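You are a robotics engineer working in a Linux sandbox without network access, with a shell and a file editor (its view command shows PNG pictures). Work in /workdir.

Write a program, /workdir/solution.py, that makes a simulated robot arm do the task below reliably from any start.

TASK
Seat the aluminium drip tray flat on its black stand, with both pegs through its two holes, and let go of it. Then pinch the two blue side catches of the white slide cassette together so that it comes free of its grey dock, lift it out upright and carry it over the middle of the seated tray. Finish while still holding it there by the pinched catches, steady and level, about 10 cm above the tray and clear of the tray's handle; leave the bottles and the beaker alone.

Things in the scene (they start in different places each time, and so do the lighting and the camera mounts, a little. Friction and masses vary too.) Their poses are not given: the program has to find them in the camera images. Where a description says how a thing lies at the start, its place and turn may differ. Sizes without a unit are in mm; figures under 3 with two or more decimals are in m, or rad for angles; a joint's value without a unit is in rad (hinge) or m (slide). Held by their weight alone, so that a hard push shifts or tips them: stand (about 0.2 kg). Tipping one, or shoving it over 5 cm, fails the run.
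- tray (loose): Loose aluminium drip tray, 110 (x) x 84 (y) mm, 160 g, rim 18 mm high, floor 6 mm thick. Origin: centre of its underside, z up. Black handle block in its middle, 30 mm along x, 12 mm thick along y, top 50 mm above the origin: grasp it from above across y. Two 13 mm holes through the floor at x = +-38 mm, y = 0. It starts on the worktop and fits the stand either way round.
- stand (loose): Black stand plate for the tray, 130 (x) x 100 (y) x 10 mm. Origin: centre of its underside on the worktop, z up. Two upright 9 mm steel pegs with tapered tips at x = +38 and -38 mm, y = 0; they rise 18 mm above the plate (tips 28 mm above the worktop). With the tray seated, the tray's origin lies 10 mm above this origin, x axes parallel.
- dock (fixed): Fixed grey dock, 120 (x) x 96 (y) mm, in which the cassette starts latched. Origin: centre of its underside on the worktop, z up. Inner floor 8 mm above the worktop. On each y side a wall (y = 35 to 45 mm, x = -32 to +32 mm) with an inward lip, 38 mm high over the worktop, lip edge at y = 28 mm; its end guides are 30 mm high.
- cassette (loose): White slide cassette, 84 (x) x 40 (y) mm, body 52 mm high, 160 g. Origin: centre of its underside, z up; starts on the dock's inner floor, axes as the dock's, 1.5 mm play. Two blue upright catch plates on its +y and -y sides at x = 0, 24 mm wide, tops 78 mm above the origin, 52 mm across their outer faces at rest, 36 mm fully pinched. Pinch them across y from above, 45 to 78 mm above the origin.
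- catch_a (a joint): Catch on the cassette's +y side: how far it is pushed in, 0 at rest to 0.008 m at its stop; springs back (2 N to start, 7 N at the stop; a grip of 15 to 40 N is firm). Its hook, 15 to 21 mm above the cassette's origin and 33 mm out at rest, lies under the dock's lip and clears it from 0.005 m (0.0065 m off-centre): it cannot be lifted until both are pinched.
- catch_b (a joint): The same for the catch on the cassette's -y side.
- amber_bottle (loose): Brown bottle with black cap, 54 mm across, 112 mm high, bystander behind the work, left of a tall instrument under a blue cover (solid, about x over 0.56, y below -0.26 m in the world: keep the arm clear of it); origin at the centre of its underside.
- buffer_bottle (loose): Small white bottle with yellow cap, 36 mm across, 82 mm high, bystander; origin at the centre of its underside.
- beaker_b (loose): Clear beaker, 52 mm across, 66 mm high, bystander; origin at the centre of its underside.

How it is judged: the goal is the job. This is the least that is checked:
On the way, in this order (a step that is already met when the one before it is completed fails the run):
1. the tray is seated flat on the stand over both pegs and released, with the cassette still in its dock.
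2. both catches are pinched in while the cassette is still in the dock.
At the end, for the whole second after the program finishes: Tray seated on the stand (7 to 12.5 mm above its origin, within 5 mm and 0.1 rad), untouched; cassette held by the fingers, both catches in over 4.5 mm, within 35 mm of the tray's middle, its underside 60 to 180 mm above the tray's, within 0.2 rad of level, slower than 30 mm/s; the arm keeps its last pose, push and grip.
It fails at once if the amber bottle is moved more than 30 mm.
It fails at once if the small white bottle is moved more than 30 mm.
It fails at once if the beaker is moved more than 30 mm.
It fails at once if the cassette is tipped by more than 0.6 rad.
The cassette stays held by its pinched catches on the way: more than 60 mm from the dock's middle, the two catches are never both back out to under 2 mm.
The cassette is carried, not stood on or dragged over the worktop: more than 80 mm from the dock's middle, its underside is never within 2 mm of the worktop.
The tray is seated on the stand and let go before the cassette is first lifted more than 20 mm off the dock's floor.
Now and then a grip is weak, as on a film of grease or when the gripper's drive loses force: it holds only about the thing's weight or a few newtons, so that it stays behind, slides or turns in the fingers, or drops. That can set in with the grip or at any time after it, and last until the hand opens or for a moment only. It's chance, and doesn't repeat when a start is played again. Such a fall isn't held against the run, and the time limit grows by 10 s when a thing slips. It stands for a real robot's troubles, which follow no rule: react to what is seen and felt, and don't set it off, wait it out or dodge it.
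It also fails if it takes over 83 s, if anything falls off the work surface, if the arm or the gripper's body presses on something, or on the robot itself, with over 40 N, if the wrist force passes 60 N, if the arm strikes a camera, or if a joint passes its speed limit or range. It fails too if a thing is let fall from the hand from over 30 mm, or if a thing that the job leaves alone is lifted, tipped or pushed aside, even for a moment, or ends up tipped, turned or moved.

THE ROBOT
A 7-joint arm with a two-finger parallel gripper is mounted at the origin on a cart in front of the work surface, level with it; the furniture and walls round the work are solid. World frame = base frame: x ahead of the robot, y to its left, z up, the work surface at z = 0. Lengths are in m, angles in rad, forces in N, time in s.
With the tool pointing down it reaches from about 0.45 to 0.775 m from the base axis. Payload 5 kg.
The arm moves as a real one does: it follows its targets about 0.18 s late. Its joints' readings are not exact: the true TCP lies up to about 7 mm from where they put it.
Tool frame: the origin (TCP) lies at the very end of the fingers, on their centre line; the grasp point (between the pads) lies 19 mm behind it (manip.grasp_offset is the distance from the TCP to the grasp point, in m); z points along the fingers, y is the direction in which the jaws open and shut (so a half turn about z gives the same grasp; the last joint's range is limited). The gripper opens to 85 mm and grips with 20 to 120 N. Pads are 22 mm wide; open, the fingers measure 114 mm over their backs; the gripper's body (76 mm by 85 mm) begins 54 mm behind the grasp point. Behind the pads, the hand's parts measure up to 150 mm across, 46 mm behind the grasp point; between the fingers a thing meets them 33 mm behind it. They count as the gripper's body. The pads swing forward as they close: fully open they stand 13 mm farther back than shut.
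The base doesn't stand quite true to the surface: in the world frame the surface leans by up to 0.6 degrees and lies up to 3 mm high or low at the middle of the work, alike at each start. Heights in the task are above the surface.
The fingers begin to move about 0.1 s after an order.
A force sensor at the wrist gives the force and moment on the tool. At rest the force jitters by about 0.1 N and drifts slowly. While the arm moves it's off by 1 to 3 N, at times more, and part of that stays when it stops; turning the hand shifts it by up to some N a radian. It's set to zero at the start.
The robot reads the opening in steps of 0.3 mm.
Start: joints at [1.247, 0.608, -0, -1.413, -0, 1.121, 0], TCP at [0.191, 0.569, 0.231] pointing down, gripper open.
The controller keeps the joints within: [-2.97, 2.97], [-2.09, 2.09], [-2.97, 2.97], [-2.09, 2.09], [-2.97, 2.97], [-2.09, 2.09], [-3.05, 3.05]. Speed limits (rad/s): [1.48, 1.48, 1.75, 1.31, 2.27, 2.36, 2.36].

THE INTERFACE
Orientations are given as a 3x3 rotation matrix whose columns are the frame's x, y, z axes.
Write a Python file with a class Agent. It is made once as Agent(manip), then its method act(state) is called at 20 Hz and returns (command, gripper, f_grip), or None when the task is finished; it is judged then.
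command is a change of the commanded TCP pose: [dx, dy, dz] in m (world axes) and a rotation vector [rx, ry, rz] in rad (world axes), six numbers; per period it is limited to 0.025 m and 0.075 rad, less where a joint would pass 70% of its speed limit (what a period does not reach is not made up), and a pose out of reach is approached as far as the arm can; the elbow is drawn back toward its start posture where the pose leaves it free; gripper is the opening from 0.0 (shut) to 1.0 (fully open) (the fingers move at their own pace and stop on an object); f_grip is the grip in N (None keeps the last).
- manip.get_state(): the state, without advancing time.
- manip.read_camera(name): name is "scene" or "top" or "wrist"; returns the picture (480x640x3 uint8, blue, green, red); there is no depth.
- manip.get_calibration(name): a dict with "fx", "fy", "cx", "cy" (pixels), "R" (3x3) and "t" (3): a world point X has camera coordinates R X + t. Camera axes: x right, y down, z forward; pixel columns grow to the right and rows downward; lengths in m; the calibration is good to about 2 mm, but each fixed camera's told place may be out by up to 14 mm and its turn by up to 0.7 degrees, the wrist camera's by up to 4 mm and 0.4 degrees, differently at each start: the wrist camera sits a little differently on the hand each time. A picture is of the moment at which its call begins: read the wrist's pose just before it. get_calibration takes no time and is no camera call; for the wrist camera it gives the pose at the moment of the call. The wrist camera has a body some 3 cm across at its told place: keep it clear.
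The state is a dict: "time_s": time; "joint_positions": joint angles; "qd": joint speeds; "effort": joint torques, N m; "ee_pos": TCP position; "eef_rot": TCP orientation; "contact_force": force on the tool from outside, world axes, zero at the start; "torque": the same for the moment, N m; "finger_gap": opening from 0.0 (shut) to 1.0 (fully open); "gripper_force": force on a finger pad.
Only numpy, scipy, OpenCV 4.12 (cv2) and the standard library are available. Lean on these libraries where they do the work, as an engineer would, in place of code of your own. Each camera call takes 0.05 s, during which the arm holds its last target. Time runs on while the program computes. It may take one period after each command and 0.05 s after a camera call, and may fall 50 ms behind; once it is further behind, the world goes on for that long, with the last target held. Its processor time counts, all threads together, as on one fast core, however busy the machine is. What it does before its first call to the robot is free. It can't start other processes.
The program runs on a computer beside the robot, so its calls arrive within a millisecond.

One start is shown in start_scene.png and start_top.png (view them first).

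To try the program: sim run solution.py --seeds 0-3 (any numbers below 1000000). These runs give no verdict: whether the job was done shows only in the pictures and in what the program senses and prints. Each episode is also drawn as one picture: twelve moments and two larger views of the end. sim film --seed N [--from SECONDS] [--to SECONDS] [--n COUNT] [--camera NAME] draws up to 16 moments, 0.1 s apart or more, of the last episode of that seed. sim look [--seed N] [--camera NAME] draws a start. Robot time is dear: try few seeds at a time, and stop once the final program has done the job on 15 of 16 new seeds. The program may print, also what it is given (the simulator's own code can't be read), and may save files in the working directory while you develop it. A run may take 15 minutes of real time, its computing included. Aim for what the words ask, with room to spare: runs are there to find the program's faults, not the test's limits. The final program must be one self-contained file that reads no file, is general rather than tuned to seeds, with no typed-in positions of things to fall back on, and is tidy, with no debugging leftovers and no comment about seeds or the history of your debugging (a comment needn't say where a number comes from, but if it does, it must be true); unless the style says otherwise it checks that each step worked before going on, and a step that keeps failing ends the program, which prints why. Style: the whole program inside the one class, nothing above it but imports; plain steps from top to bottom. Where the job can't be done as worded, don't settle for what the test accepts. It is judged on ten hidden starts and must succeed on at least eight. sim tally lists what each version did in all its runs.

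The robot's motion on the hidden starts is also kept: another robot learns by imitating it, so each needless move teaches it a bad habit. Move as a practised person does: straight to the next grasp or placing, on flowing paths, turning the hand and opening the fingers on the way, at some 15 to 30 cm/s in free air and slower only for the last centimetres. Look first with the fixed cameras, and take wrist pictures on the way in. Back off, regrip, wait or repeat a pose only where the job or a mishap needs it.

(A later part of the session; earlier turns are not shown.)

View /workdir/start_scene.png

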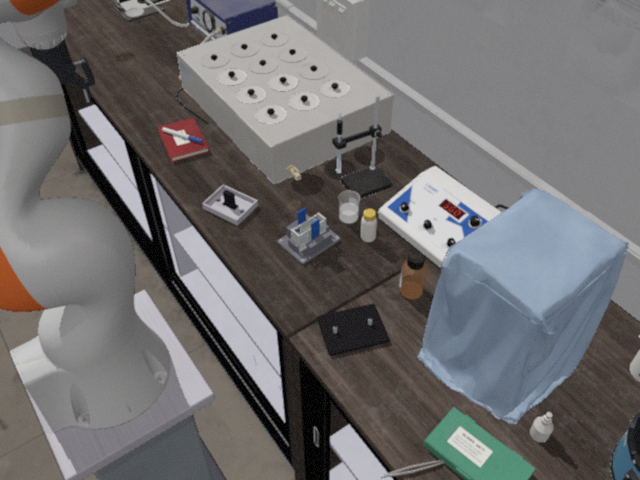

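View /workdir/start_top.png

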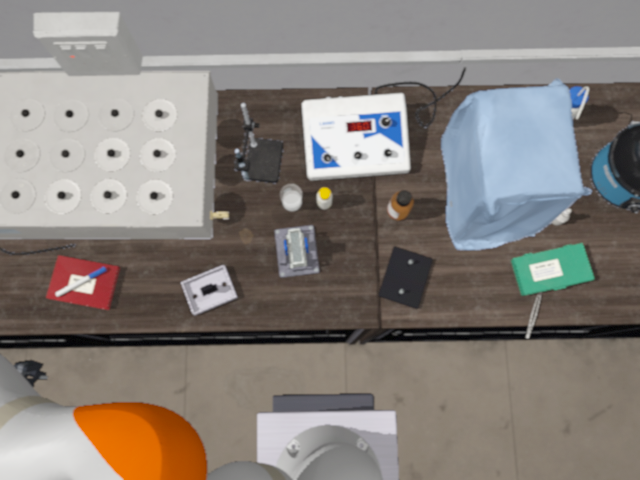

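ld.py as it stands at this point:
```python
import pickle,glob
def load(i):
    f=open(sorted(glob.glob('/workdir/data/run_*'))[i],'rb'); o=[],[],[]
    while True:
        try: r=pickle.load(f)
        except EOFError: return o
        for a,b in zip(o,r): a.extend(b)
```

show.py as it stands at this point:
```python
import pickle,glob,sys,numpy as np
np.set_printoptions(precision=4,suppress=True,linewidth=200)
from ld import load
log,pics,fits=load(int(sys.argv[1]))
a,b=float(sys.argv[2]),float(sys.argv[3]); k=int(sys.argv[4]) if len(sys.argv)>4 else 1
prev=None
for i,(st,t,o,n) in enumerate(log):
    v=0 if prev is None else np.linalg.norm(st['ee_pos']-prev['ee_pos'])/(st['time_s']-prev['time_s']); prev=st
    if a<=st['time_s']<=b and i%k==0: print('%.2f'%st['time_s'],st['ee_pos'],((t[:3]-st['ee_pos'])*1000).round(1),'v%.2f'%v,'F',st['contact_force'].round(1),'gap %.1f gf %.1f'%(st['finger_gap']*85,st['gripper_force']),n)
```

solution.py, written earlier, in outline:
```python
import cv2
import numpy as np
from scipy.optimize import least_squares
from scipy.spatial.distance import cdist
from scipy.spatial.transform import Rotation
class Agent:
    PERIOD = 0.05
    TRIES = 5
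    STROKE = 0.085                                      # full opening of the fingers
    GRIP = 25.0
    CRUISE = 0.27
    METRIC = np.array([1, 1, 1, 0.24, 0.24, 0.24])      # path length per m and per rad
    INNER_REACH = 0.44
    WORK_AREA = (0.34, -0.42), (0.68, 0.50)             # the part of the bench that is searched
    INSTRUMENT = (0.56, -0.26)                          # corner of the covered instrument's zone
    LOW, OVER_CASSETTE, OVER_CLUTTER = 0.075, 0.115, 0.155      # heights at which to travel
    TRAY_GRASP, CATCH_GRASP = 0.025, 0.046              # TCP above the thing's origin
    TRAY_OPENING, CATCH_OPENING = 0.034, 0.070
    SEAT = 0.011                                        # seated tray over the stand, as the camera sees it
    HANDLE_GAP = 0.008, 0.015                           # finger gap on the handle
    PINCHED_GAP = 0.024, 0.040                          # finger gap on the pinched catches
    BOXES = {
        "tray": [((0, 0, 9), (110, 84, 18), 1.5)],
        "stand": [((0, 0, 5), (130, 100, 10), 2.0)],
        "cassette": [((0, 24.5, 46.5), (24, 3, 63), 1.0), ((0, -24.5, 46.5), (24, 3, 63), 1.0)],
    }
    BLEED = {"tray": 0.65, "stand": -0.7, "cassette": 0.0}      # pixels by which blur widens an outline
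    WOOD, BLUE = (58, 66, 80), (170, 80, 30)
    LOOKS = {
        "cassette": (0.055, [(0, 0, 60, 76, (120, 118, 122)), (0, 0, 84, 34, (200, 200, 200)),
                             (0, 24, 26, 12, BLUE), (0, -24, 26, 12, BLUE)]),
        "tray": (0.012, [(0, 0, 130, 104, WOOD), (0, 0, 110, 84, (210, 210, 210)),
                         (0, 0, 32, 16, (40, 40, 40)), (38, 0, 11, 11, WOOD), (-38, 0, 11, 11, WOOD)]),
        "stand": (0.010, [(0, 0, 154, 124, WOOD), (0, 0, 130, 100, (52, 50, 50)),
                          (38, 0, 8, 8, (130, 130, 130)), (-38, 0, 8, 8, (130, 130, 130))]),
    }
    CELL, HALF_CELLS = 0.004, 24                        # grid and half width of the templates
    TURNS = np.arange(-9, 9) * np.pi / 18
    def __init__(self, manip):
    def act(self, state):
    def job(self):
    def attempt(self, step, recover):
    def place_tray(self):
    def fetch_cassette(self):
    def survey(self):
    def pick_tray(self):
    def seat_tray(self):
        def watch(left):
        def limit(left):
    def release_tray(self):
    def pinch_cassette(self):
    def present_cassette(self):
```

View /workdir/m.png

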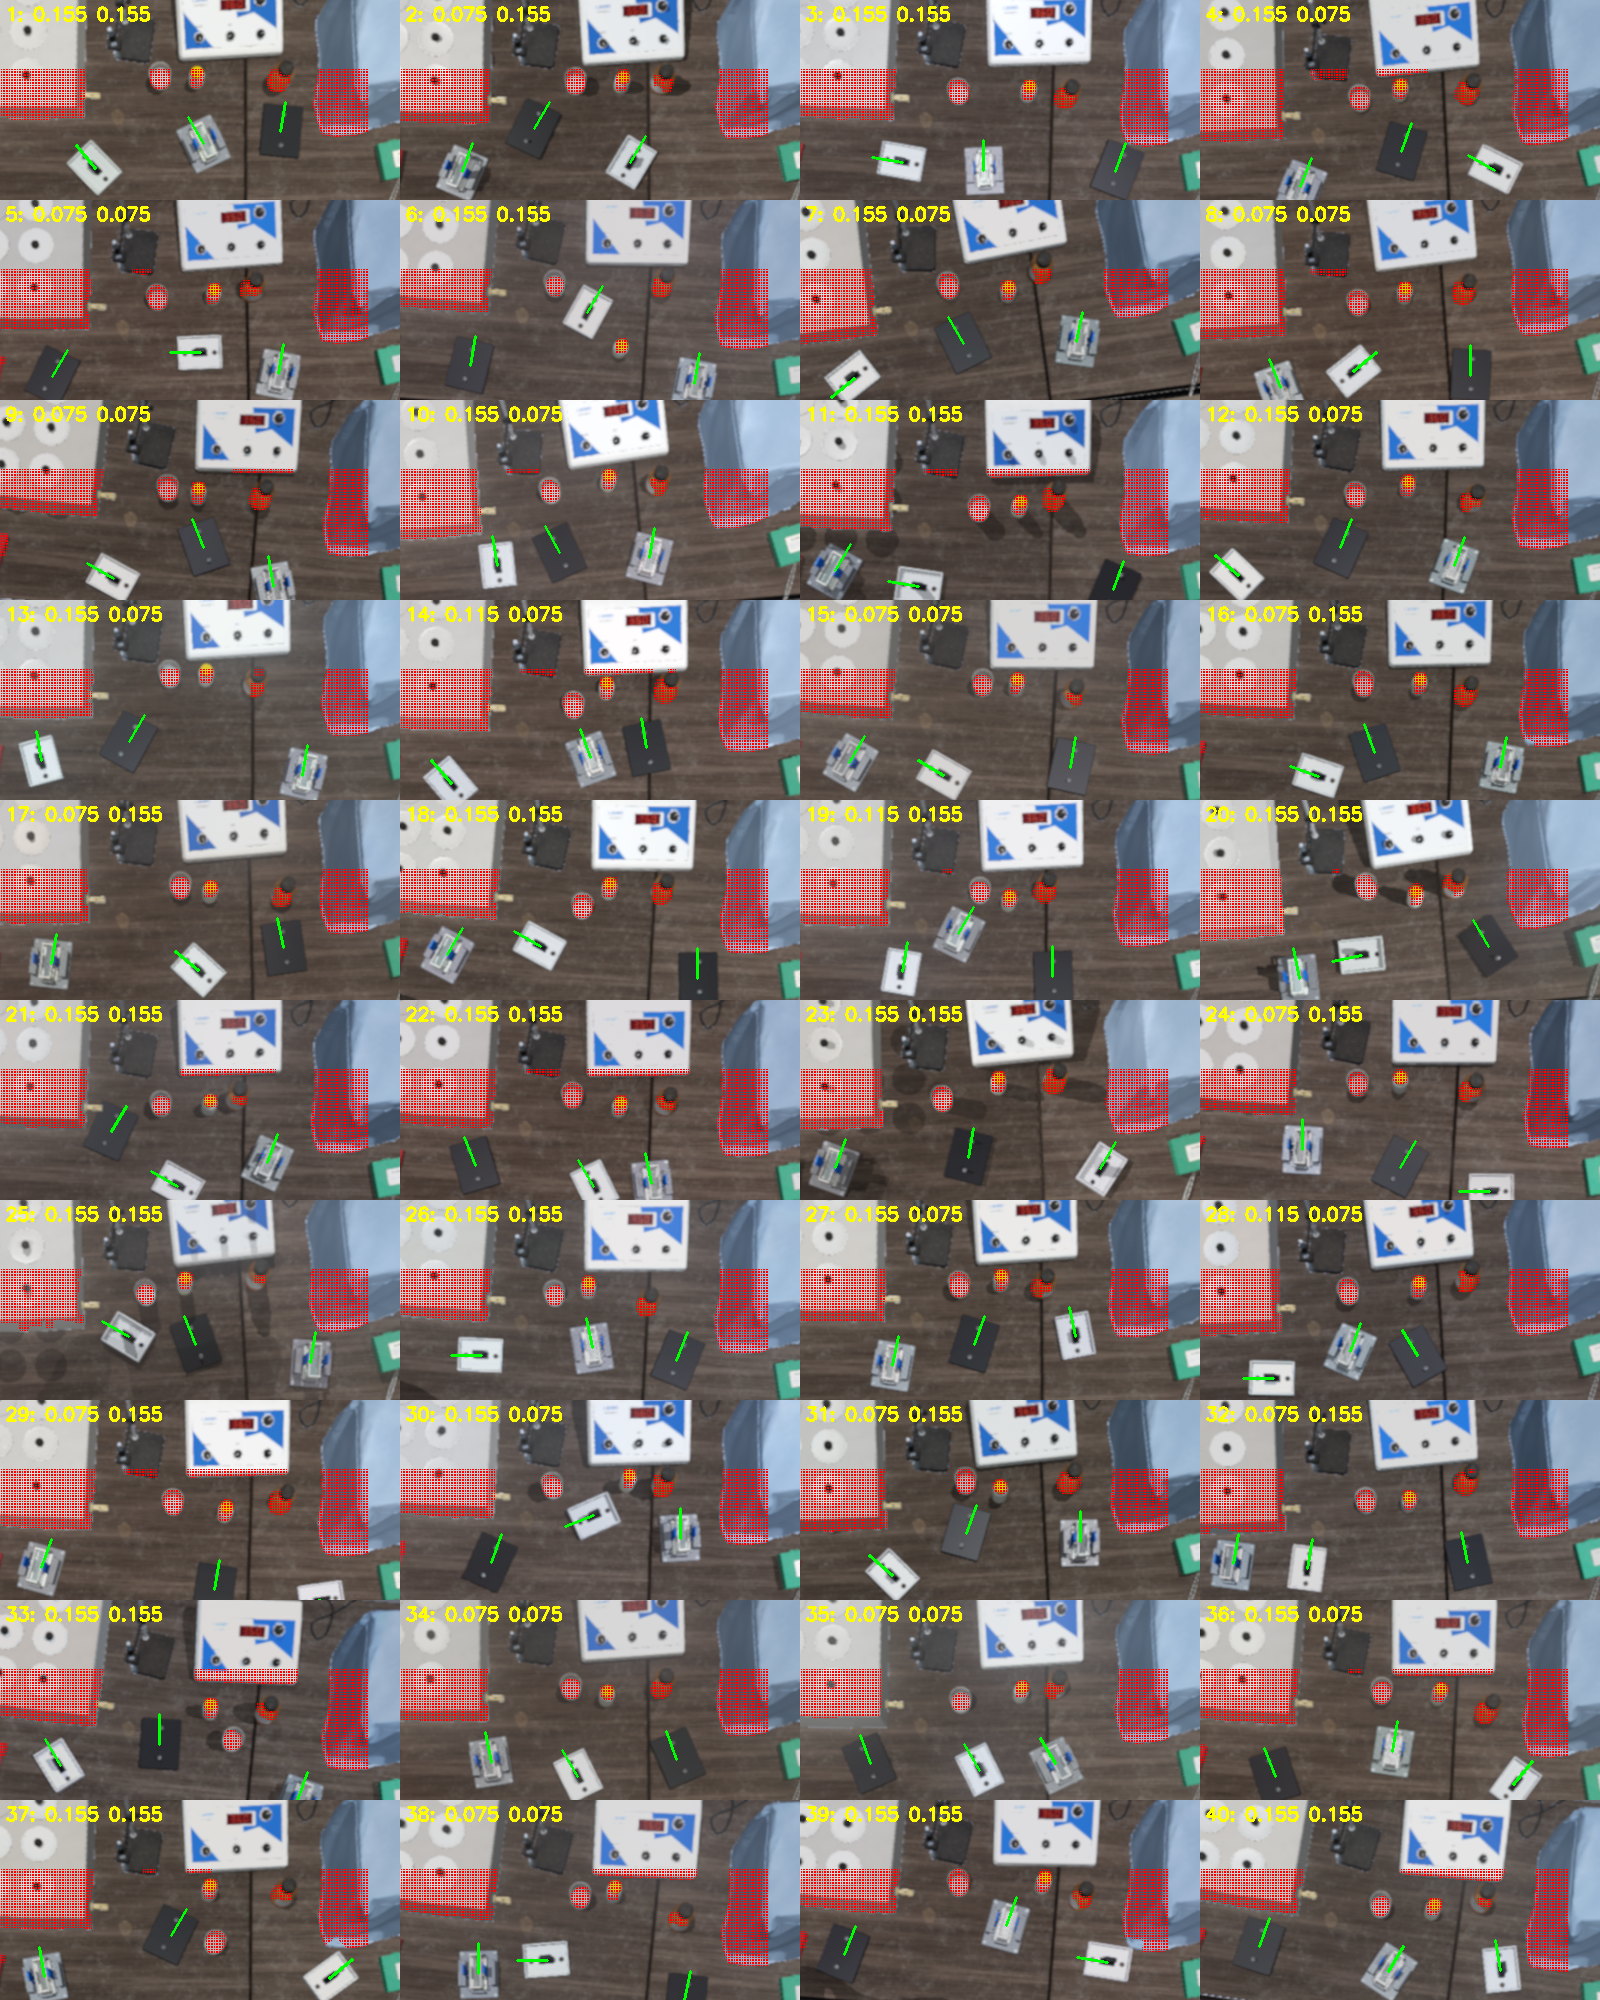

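```bash
cd /workdir; cat > fits.py <<'E'
import sys,numpy as np,cv2
from ld import load
from solution import Agent
np.set_printoptions(precision=4,suppress=True,linewidth=200)
log,pics,fits=load(int(sys.argv[1]))
for k,n,g,d,kw,p in fits: print('%.2f'%pics[k]['t'],k,n,'hand',pics[k]['hand'][:3,3].round(4),p)
w=[cv2.putText(cv2.resize(p['image'],(480,360)),'%d %.2f'%(i,p['t']),(5,20),0,.6,(0,255,255),2) for i,p in enumerate(pics)][int(sys.argv[2]):][:16]
w+=[w[0]*0]*(-len(w)%4)
cv2.imwrite(sys.argv[3] if len(sys.argv)>3 else 'm.png',np.vstack([np.hstack(w[i:i+4]) for i in range(0,len(w),4)]))
E
for i in -2 -1; do python3 fits.py $i 4 m$i.png; python3 show.py $i 6.3 7.5; done
```

View /workdir/pics/film_13_21.png

View /workdir/m-1.png

View /workdir/m-2.png

```text
2.41 1 tray hand [0.4175 0.1389 0.1553] [ 0.4321  0.0365  0.0026  1.0844 -0.     -0.    ]
2.81 2 tray hand [0.4315 0.0525 0.1219] [0.4325 0.0362 0.004  1.0861 0.0001 0.    ]
3.91 3 tray hand [0.4325 0.0362 0.0297] [ 0.4324  0.0356  0.0038  1.0868  0.0006 -0.    ]
5.46 4 tray hand [0.4992 0.1207 0.18  ] [ 0.4987  0.1203  0.154   0.4229 -0.0036  0.    ]
5.46 4 stand hand [0.4992 0.1207 0.18  ] [ 0.5695  0.2113  0.0029 -0.3922  0.      0.    ]
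5.86 5 tray hand [0.5273 0.1562 0.1822] [0.5265 0.156  0.1564 0.0614 0.0041 0.    ]
5.86 5 stand hand [0.5273 0.1562 0.1822] [ 0.5691  0.211   0.0027 -0.3915 -0.      0.    ]
6.21 6 tray hand [0.5537 0.1897 0.1784] None
6.21 6 tray hand [0.5537 0.1897 0.1784] None
6.21 6 tray hand [0.5537 0.1897 0.1784] None
6.21 6 tray hand [0.5537 0.1897 0.1784] None
6.21 6 tray hand [0.5537 0.1897 0.1784] None
6.21 6 tray hand [0.5537 0.1897 0.1784] [ 0.5501  0.1903  0.1531 -0.2254  0.0322 -0.0004]
6.21 6 stand hand [0.5537 0.1897 0.1784] [ 0.5684  0.2108  0.0028 -0.3913 -0.      0.    ]
6.61 7 tray hand [0.5706 0.2096 0.1151] [ 0.5679  0.2104  0.0892 -0.385  -0.0157 -0.0005]
6.61 7 stand hand [0.5706 0.2096 0.1151] [ 0.5682  0.2105  0.0029 -0.3923 -0.      0.    ]
6.91 8 tray hand [0.5717 0.21   0.0757] None
6.91 8 tray hand [0.5717 0.21   0.0757] None
6.91 8 tray hand [0.5717 0.21   0.0757] None
6.91 8 tray hand [0.5717 0.21   0.0757] None
6.91 8 tray hand [0.5717 0.21   0.0757] None
6.91 8 tray hand [0.5717 0.21   0.0757] None
6.91 8 tray hand [0.5717 0.21   0.0757] None
6.91 8 tray hand [0.5717 0.21   0.0757] None
6.91 8 tray hand [0.5717 0.21   0.0757] None
6.91 9 tray hand [0.5722 0.2101 0.0768] None
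6.91 9 tray hand [0.5722 0.2101 0.0768] None
6.91 9 tray hand [0.5722 0.2101 0.0768] None
6.91 9 tray hand [0.5722 0.2101 0.0768] None
6.91 9 tray hand [0.5722 0.2101 0.0768] None
6.91 9 tray hand [0.5722 0.2101 0.0768] None
6.91 9 tray hand [0.5722 0.2101 0.0768] None
6.91 9 tray hand [0.5722 0.2101 0.0768] None
6.91 9 tray hand [0.5722 0.2101 0.0768] None
7.26 10 tray hand [0.571  0.2099 0.0912] None
7.26 10 tray hand [0.571  0.2099 0.0912] [ 0.5788  0.2071  0.0669 -0.3893 -0.2169 -0.0002]
7.26 10 stand hand [0.571  0.2099 0.0912] None
7.66 11 tray hand [0.57   0.2109 0.1582] None
7.66 11 tray hand [0.57   0.2109 0.1582] None
7.66 11 tray hand [0.57   0.2109 0.1582] None
7.66 11 tray hand [0.57   0.2109 0.1582] None
7.66 11 tray hand [0.57   0.2109 0.1582] None
7.66 11 tray hand [0.57   0.2109 0.1582] None
7.66 11 tray hand [0.57   0.2109 0.1582] None
7.66 11 tray hand [0.57   0.2109 0.1582] None
7.66 11 tray hand [0.57   0.2109 0.1582] None
7.66 11 stand hand [0.57   0.2109 0.1582] [ 0.568   0.2105  0.003  -0.392  -0.      0.    ]
8.06 12 tray hand [0.5665 0.211  0.1087] None
8.06 12 tray hand [0.5665 0.211  0.1087] None
8.06 12 tray hand [0.5665 0.211  0.1087] None
8.06 12 tray hand [0.5665 0.211  0.1087] None
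8.06 12 tray hand [0.5665 0.211  0.1087] None
8.06 12 tray hand [0.5665 0.211  0.1087] None
8.06 12 tray hand [0.5665 0.211  0.1087] None
8.06 12 tray hand [0.5665 0.211  0.1087] None
8.06 12 tray hand [0.5665 0.211  0.1087] None
8.06 12 stand hand [0.5665 0.211  0.1087] [ 0.5683  0.2103  0.0027 -0.3906 -0.      0.    ]
8.31 13 tray hand [0.5652 0.2115 0.0769] None
8.31 13 tray hand [0.5652 0.2115 0.0769] None
8.31 13 tray hand [0.5652 0.2115 0.0769] None
8.31 13 tray hand [0.5652 0.2115 0.0769] None
8.31 13 tray hand [0.5652 0.2115 0.0769] None
8.31 13 tray hand [0.5652 0.2115 0.0769] None
8.31 13 tray hand [0.5652 0.2115 0.0769] None
8.31 13 tray hand [0.5652 0.2115 0.0769] None
8.31 13 tray hand [0.5652 0.2115 0.0769] None
8.31 14 tray hand [0.5654 0.2117 0.0777] None
8.31 14 tray hand [0.5654 0.2117 0.0777] None
8.31 14 tray hand [0.5654 0.2117 0.0777] None
8.31 14 tray hand [0.5654 0.2117 0.0777] None
8.31 14 tray hand [0.5654 0.2117 0.0777] None
8.31 14 tray hand [0.5654 0.2117 0.0777] None
8.31 14 tray hand [0.5654 0.2117 0.0777] None
8.31 14 tray hand [0.5654 0.2117 0.0777] None
8.31 14 tray hand [0.5654 0.2117 0.0777] None
8.66 15 tray hand [0.5654 0.2111 0.0926] [ 0.5751  0.2073  0.0687 -0.3897 -0.1768 -0.0009]
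8.66 15 stand hand [0.5654 0.2111 0.0926] [ 0.5684  0.2102  0.0028 -0.3921 -0.      0.    ]
9.06 16 tray hand [0.5651 0.212  0.1585] None
9.06 16 tray hand [0.5651 0.212  0.1585] None
9.06 16 tray hand [0.5651 0.212  0.1585] None
9.06 16 tray hand [0.5651 0.212  0.1585] None
9.06 16 tray hand [0.5651 0.212  0.1585] None
9.06 16 tray hand [0.5651 0.212  0.1585] None
9.06 16 tray hand [0.5651 0.212  0.1585] None
9.06 16 tray hand [0.5651 0.212  0.1585] None
9.06 16 tray hand [0.5651 0.212  0.1585] None
9.06 16 stand hand [0.5651 0.212  0.1585] [ 0.5681  0.2102  0.0027 -0.3912 -0.      0.    ]
9.41 17 tray hand [0.5633 0.2122 0.1158] None
9.41 17 tray hand [0.5633 0.2122 0.1158] None
9.41 17 tray hand [0.5633 0.2122 0.1158] None
9.41 17 tray hand [0.5633 0.2122 0.1158] None
9.41 17 tray hand [0.5633 0.2122 0.1158] None
9.41 17 tray hand [0.5633 0.2122 0.1158] None
9.41 17 tray hand [0.5633 0.2122 0.1158] None
9.41 17 tray hand [0.5633 0.2122 0.1158] None
9.41 17 tray hand [0.5633 0.2122 0.1158] None
9.41 17 stand hand [0.5633 0.2122 0.1158] [ 0.5684  0.2102  0.0024 -0.3932 -0.     -0.    ]
9.71 18 tray hand [0.5621 0.2127 0.0755] None
9.71 18 tray hand [0.5621 0.2127 0.0755] None
9.71 18 tray hand [0.5621 0.2127 0.0755] None
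9.71 18 tray hand [0.5621 0.2127 0.0755] None
9.71 18 tray hand [0.5621 0.2127 0.0755] None
9.71 18 tray hand [0.5621 0.2127 0.0755] None
9.71 18 tray hand [0.5621 0.2127 0.0755] None
9.71 18 tray hand [0.5621 0.2127 0.0755] None
9.71 18 tray hand [0.5621 0.2127 0.0755] None
9.71 19 tray hand [0.5623 0.2128 0.0764] None
9.71 19 tray hand [0.5623 0.2128 0.0764] None
9.71 19 tray hand [0.5623 0.2128 0.0764] None
9.71 19 tray hand [0.5623 0.2128 0.0764] None
9.71 19 tray hand [0.5623 0.2128 0.0764] None
9.71 19 tray hand [0.5623 0.2128 0.0764] None
9.71 19 tray hand [0.5623 0.2128 0.0764] None
9.71 19 tray hand [0.5623 0.2128 0.0764] None
9.71 19 tray hand [0.5623 0.2128 0.0764] None
10.11 20 tray hand [0.5625 0.2122 0.0974] None
10.11 20 tray hand [0.5625 0.2122 0.0974] [ 0.5764  0.207   0.0743 -0.3931 -0.2444 -0.0006]
10.11 20 stand hand [0.5625 0.2122 0.0974] [ 0.5685  0.2101  0.0024 -0.3942 -0.     -0.    ]
10.51 21 tray hand [0.5627 0.2128 0.1609] None
10.51 21 tray hand [0.5627 0.2128 0.1609] None
10.51 21 tray hand [0.5627 0.2128 0.1609] None
10.51 21 tray hand [0.5627 0.2128 0.1609] None
10.51 21 tray hand [0.5627 0.2128 0.1609] None
10.51 21 tray hand [0.5627 0.2128 0.1609] None
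10.51 21 tray hand [0.5627 0.2128 0.1609] None
10.51 21 tray hand [0.5627 0.2128 0.1609] None
10.51 21 tray hand [0.5627 0.2128 0.1609] None
10.51 21 stand hand [0.5627 0.2128 0.1609] [ 0.5682  0.2101  0.0023 -0.3933 -0.     -0.    ]
10.91 22 tray hand [0.5611 0.2129 0.0967] None
10.91 22 tray hand [0.5611 0.2129 0.0967] None
10.91 22 tray hand [0.5611 0.2129 0.0967] None
10.91 22 tray hand [0.5611 0.2129 0.0967] None
10.91 22 tray hand [0.5611 0.2129 0.0967] None
10.91 22 tray hand [0.5611 0.2129 0.0967] None
10.91 22 tray hand [0.5611 0.2129 0.0967] None
10.91 22 tray hand [0.5611 0.2129 0.0967] None
10.91 22 tray hand [0.5611 0.2129 0.0967] None
10.91 22 stand hand [0.5611 0.2129 0.0967] [ 0.5683  0.21    0.0019 -0.3927 -0.     -0.    ]
6.31 [0.5612 0.1995 0.1702] [  9.6  10.7 -34. ] v0.15 F [-0.2  1.  -2.4] gap 11.5 gf 27.0 place_tray/seat_tray/glide
6.36 [0.564  0.2029 0.1652] [  6.9   7.2 -42.6] v0.13 F [0.5 0.6 0.1] gap 11.5 gf 27.0 place_tray/seat_tray/glide
6.41 [0.5665 0.2056 0.1581] [  4.5   4.5 -48.4] v0.16 F [ 0.1  1.8 -0.3] gap 11.5 gf 27.0 place_tray/seat_tray/glide
6.46 [0.5683 0.2075 0.1488] [  2.7   2.5 -50.1] v0.19 F [0.4 0.5 0. ] gap 11.5 gf 27.0 place_tray/seat_tray/glide
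6.51 [0.5695 0.2085 0.1379] [  1.6   1.4 -48.6] v0.22 F [ 0.5 -0.3 -1.3] gap 11.5 gf 27.0 place_tray/seat_tray/glide
6.56 [0.5702 0.2092 0.1264] [  0.8   0.7 -45. ] v0.23 F [ 1.6 -0.2 -2.3] gap 11.5 gf 27.0 place_tray/seat_tray/glide
6.61 [0.5706 0.2096 0.1151] [  0.5   0.1 -40.3] v0.23 F [ 0.5  0.6 -2.7] gap 11.5 gf 27.0 place_tray/seat_tray/glide
6.71 [0.5709 0.2098 0.096 ] [  0.3  -0.2 -26.8] v0.19 F [-0.5 -0.3 -3.5] gap 11.5 gf 27.0 place_tray/seat_tray/glide
6.76 [0.5709 0.2099 0.0893] [  0.3  -0.3 -24.9] v0.13 F [-0.7 -0.1 -2.8] gap 11.5 gf 27.0 place_tray/seat_tray/glide
6.81 [0.5712 0.21   0.0836] [-0.  -0.1 -7.3] v0.11 F [-8.6 -2.5 27.2] gap 11.5 gf 50.1 place_tray/seat_tray/halt
6.86 [0.5714 0.2099 0.0786] [-0.2  0.   5.7] v0.10 F [-24.5 -12.2  64.7] gap 11.5 gf 93.4 place_tray/seat_tray/halt
6.91 [0.5717 0.21   0.0757] [-0.5 -0.  10.5] v0.06 F [-6.  -4.4 45.7] gap 11.5 gf 96.3 place_tray/seat_tray/glide
7.06 [0.5716 0.2102 0.0809] [-0.4 -0.3  9.4] v0.03 F [-1.2  0.8  6.3] gap 11.5 gf 43.8 place_tray/seat_tray/glide
7.11 [0.5714 0.2101 0.0824] [-0.2 -0.1 13.9] v0.03 F [-0.7  0.2 -0. ] gap 11.5 gf 30.0 place_tray/seat_tray/glide
7.16 [0.5712 0.21   0.0842] [ 0. -0. 20.] v0.04 F [ 0.2 -0.1 -2.9] gap 11.5 gf 28.4 place_tray/seat_tray/glide
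7.21 [0.5711 0.2099 0.087 ] [ 0.2  0.  27.2] v0.06 F [-0.2  0.5 -3.5] gap 11.5 gf 28.4 place_tray/seat_tray/glide
7.26 [0.571  0.2099 0.0912] [-0.3  0.2 35. ] v0.08 F [ 0.2 -0.5 -4.1] gap 11.5 gf 28.4 place_tray/seat_tray/glide
7.36 [0.5712 0.21   0.1029] [-0.9  0.2 36.8] v0.12 F [ 0.4 -0.9 -1.5] gap 11.5 gf 28.4 place_tray/seat_tray/glide
7.41 [0.5711 0.2101 0.1089] [-1.3  0.3 44.3] v0.12 F [ 0.1 -0.1 -3.4] gap 11.5 gf 28.4 place_tray/seat_tray/glide
7.46 [0.5707 0.2102 0.1165] [-1.4  0.3 50.1] v0.15 F [-0.2  0.2 -3.8] gap 11.5 gf 28.4 place_tray/seat_tray/glide
2.43 1 tray hand [0.4446 0.1396 0.1534] [0.4937 0.0825 0.0033 1.5784 0.     0.    ]
2.83 2 tray hand [0.4874 0.0856 0.1149] [0.4944 0.0823 0.0043 1.5783 0.0001 0.    ]
3.88 3 tray hand [0.4943 0.0823 0.03  ] [0.4943 0.082  0.0045 1.5788 0.0106 0.0001]
5.73 4 tray hand [ 0.4882 -0.1373  0.18  ] [ 0.4881 -0.1375  0.1543  0.9013  0.0026  0.0002]
5.73 4 stand hand [ 0.4882 -0.1373  0.18  ] [ 0.4896 -0.2442 -0.0006  0.4865  0.     -0.    ]
6.08 5 tray hand [ 0.4892 -0.1943  0.1786] [ 0.4891 -0.1944  0.153   0.6772  0.0042  0.0002]
6.08 5 stand hand [ 0.4892 -0.1943  0.1786] None
6.48 6 tray hand [ 0.4902 -0.2409  0.1322] [ 0.4902 -0.241   0.1065  0.4988 -0.0039 -0.0005]
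6.48 6 stand hand [ 0.4902 -0.2409  0.1322] [ 0.4908 -0.2422 -0.0009  0.4856  0.     -0.    ]
7.33 7 tray hand [ 0.4909 -0.2421  0.0425] [ 0.4908 -0.2425  0.0172  0.4853  0.0041  0.0002]
7.33 8 tray hand [ 0.4912 -0.2422  0.0426] [ 0.4911 -0.2427  0.0174  0.4853  0.0043 -0.0001]
7.73 9 tray hand [ 0.4907 -0.242   0.0563] [ 0.4906 -0.2422  0.0308  0.4847  0.0026  0.0005]
7.73 9 stand hand [ 0.4907 -0.242   0.0563] None
8.13 10 tray hand [ 0.4909 -0.2422  0.0922] [ 0.4908 -0.2424  0.0666  0.4854  0.0007  0.    ]
8.13 10 stand hand [ 0.4909 -0.2422  0.0922] [ 0.4901 -0.2415  0.0031  0.4836 -0.     -0.    ]
8.53 11 tray hand [ 0.4903 -0.2415  0.0794] [ 0.4903 -0.2417  0.0538  0.4839 -0.0001 -0.0001]
8.53 11 stand hand [ 0.4903 -0.2415  0.0794] [ 0.4903 -0.2421  0.0033  0.483  -0.     -0.    ]
9.38 12 tray hand [ 0.4905 -0.2419  0.0427] [ 0.4904 -0.2423  0.0173  0.4832  0.0042 -0.    ]
9.78 13 tray hand [ 0.4904 -0.2418  0.0434] [ 0.4903 -0.242   0.0173  0.4835  0.0049 -0.0018]
11.88 14 cassette hand [0.454  0.1385 0.14  ] [0.4496 0.2495 0.0101 0.0139 0.0001 0.    ]
12.28 15 cassette hand [0.4506 0.2273 0.1232] [0.4491 0.2485 0.0097 0.0197 0.0003 0.0001]
6.33 [ 0.4903 -0.2295  0.1627] [ -0.7 -14.6 -46.9] v0.18 F [ 0.3 -1.3  1.6] gap 11.5 gf 27.0 place_tray/seat_tray/glide
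6.38 [ 0.4903 -0.2349  0.1542] [ -0.7  -9.2 -50.8] v0.20 F [-0.6 -1.4  0.5] gap 11.5 gf 27.0 place_tray/seat_tray/glide
6.43 [ 0.4903 -0.2386  0.1437] [ -0.6  -5.5 -50.9] v0.22 F [-0.3 -1.8  0.3] gap 11.5 gf 27.0 place_tray/seat_tray/glide
6.48 [ 0.4902 -0.2409  0.1322] [  0.   -2.2 -48.5] v0.23 F [ 0.  -2.  -1.6] gap 11.5 gf 26.9 place_tray/seat_tray/glide
6.58 [ 0.4899 -0.243   0.1105] [  0.7   0.4 -34.4] v0.22 F [ 0.4 -1.6 -4.4] gap 11.5 gf 26.9 place_tray/seat_tray/glide
6.63 [ 0.4899 -0.2434  0.1023] [  0.8   1.1 -32.7] v0.16 F [ 0.1  0.3 -1.3] gap 11.5 gf 26.9 place_tray/seat_tray/glide
6.68 [ 0.4901 -0.2434  0.0945] [  0.7   1.2 -30.5] v0.16 F [ 0.2  0.2 -1.5] gap 11.5 gf 26.9 place_tray/seat_tray/glide
6.73 [ 0.4903 -0.2431  0.087 ] [  0.5   1.  -27.6] v0.15 F [ 0.1  0.5 -2.2] gap 11.5 gf 26.9 place_tray/seat_tray/glide
6.78 [ 0.4905 -0.2429  0.0799] [  0.4   0.7 -24.5] v0.14 F [ 0.4  0.5 -2.2] gap 11.5 gf 26.9 place_tray/seat_tray/glide
6.83 [ 0.4906 -0.2426  0.0734] [  0.2   0.5 -21.5] v0.13 F [ 0.3  0.3 -1.8] gap 11.5 gf 26.9 place_tray/seat_tray/glide
6.88 [ 0.4907 -0.2424  0.0677] [  0.2   0.3 -18.7] v0.11 F [ 0.5 -0.1 -1.5] gap 11.5 gf 26.9 place_tray/seat_tray/glide
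6.93 [ 0.4907 -0.2423  0.0627] [  0.1   0.2 -16.2] v0.10 F [ 0.1 -0.2 -1.7] gap 11.5 gf 26.9 place_tray/seat_tray/glide
6.98 [ 0.4908 -0.2422  0.0583] [  0.1   0.2 -13.7] v0.09 F [ 0.2 -0.3 -1.2] gap 11.5 gf 26.9 place_tray/seat_tray/glide
7.03 [ 0.4908 -0.2422  0.0545] [  0.1   0.1 -11.5] v0.08 F [ 0.1 -0.1 -0.9] gap 11.5 gf 26.9 place_tray/seat_tray/glide
7.08 [ 0.4908 -0.2421  0.0513] [ 0.1  0.1 -9.5] v0.06 F [ 0.2  0.1 -1.7] gap 11.5 gf 26.9 place_tray/seat_tray/glide
7.13 [ 0.4908 -0.2421  0.0486] [ 0.1  0.  -7.8] v0.05 F [ 0.5 -0.4 -1.4] gap 11.5 gf 26.9 place_tray/seat_tray/glide
7.18 [ 0.4908 -0.2421  0.0463] [ 0.1  0.  -6.3] v0.04 F [ 0.9 -0.1 -1.4] gap 11.5 gf 26.9 place_tray/seat_tray/glide
7.23 [ 0.4908 -0.2421  0.0445] [ 0.1 -0.  -5.1] v0.04 F [ 0.8  0.3 -1.6] gap 11.5 gf 26.9 place_tray/seat_tray/glide
7.28 [ 0.4908 -0.2421  0.043 ] [0.  0.  0.7] v0.03 F [-0.9  1.9  5.6] gap 11.5 gf 28.1 place_tray/seat_tray/halt
7.33 [ 0.4909 -0.2421  0.0425] [-0.2  0.1  3.2] v0.01 F [-13.5   7.7  66.2] gap 11.5 gf 36.7 place_tray/seat_tray/glide
7.48 [ 0.491  -0.2422  0.0429] [-0.3  0.1  6.8] v0.00 F [ 0.8 -0.5  0.9] gap 11.5 gf 27.4 place_tray/seat_tray/glide
```

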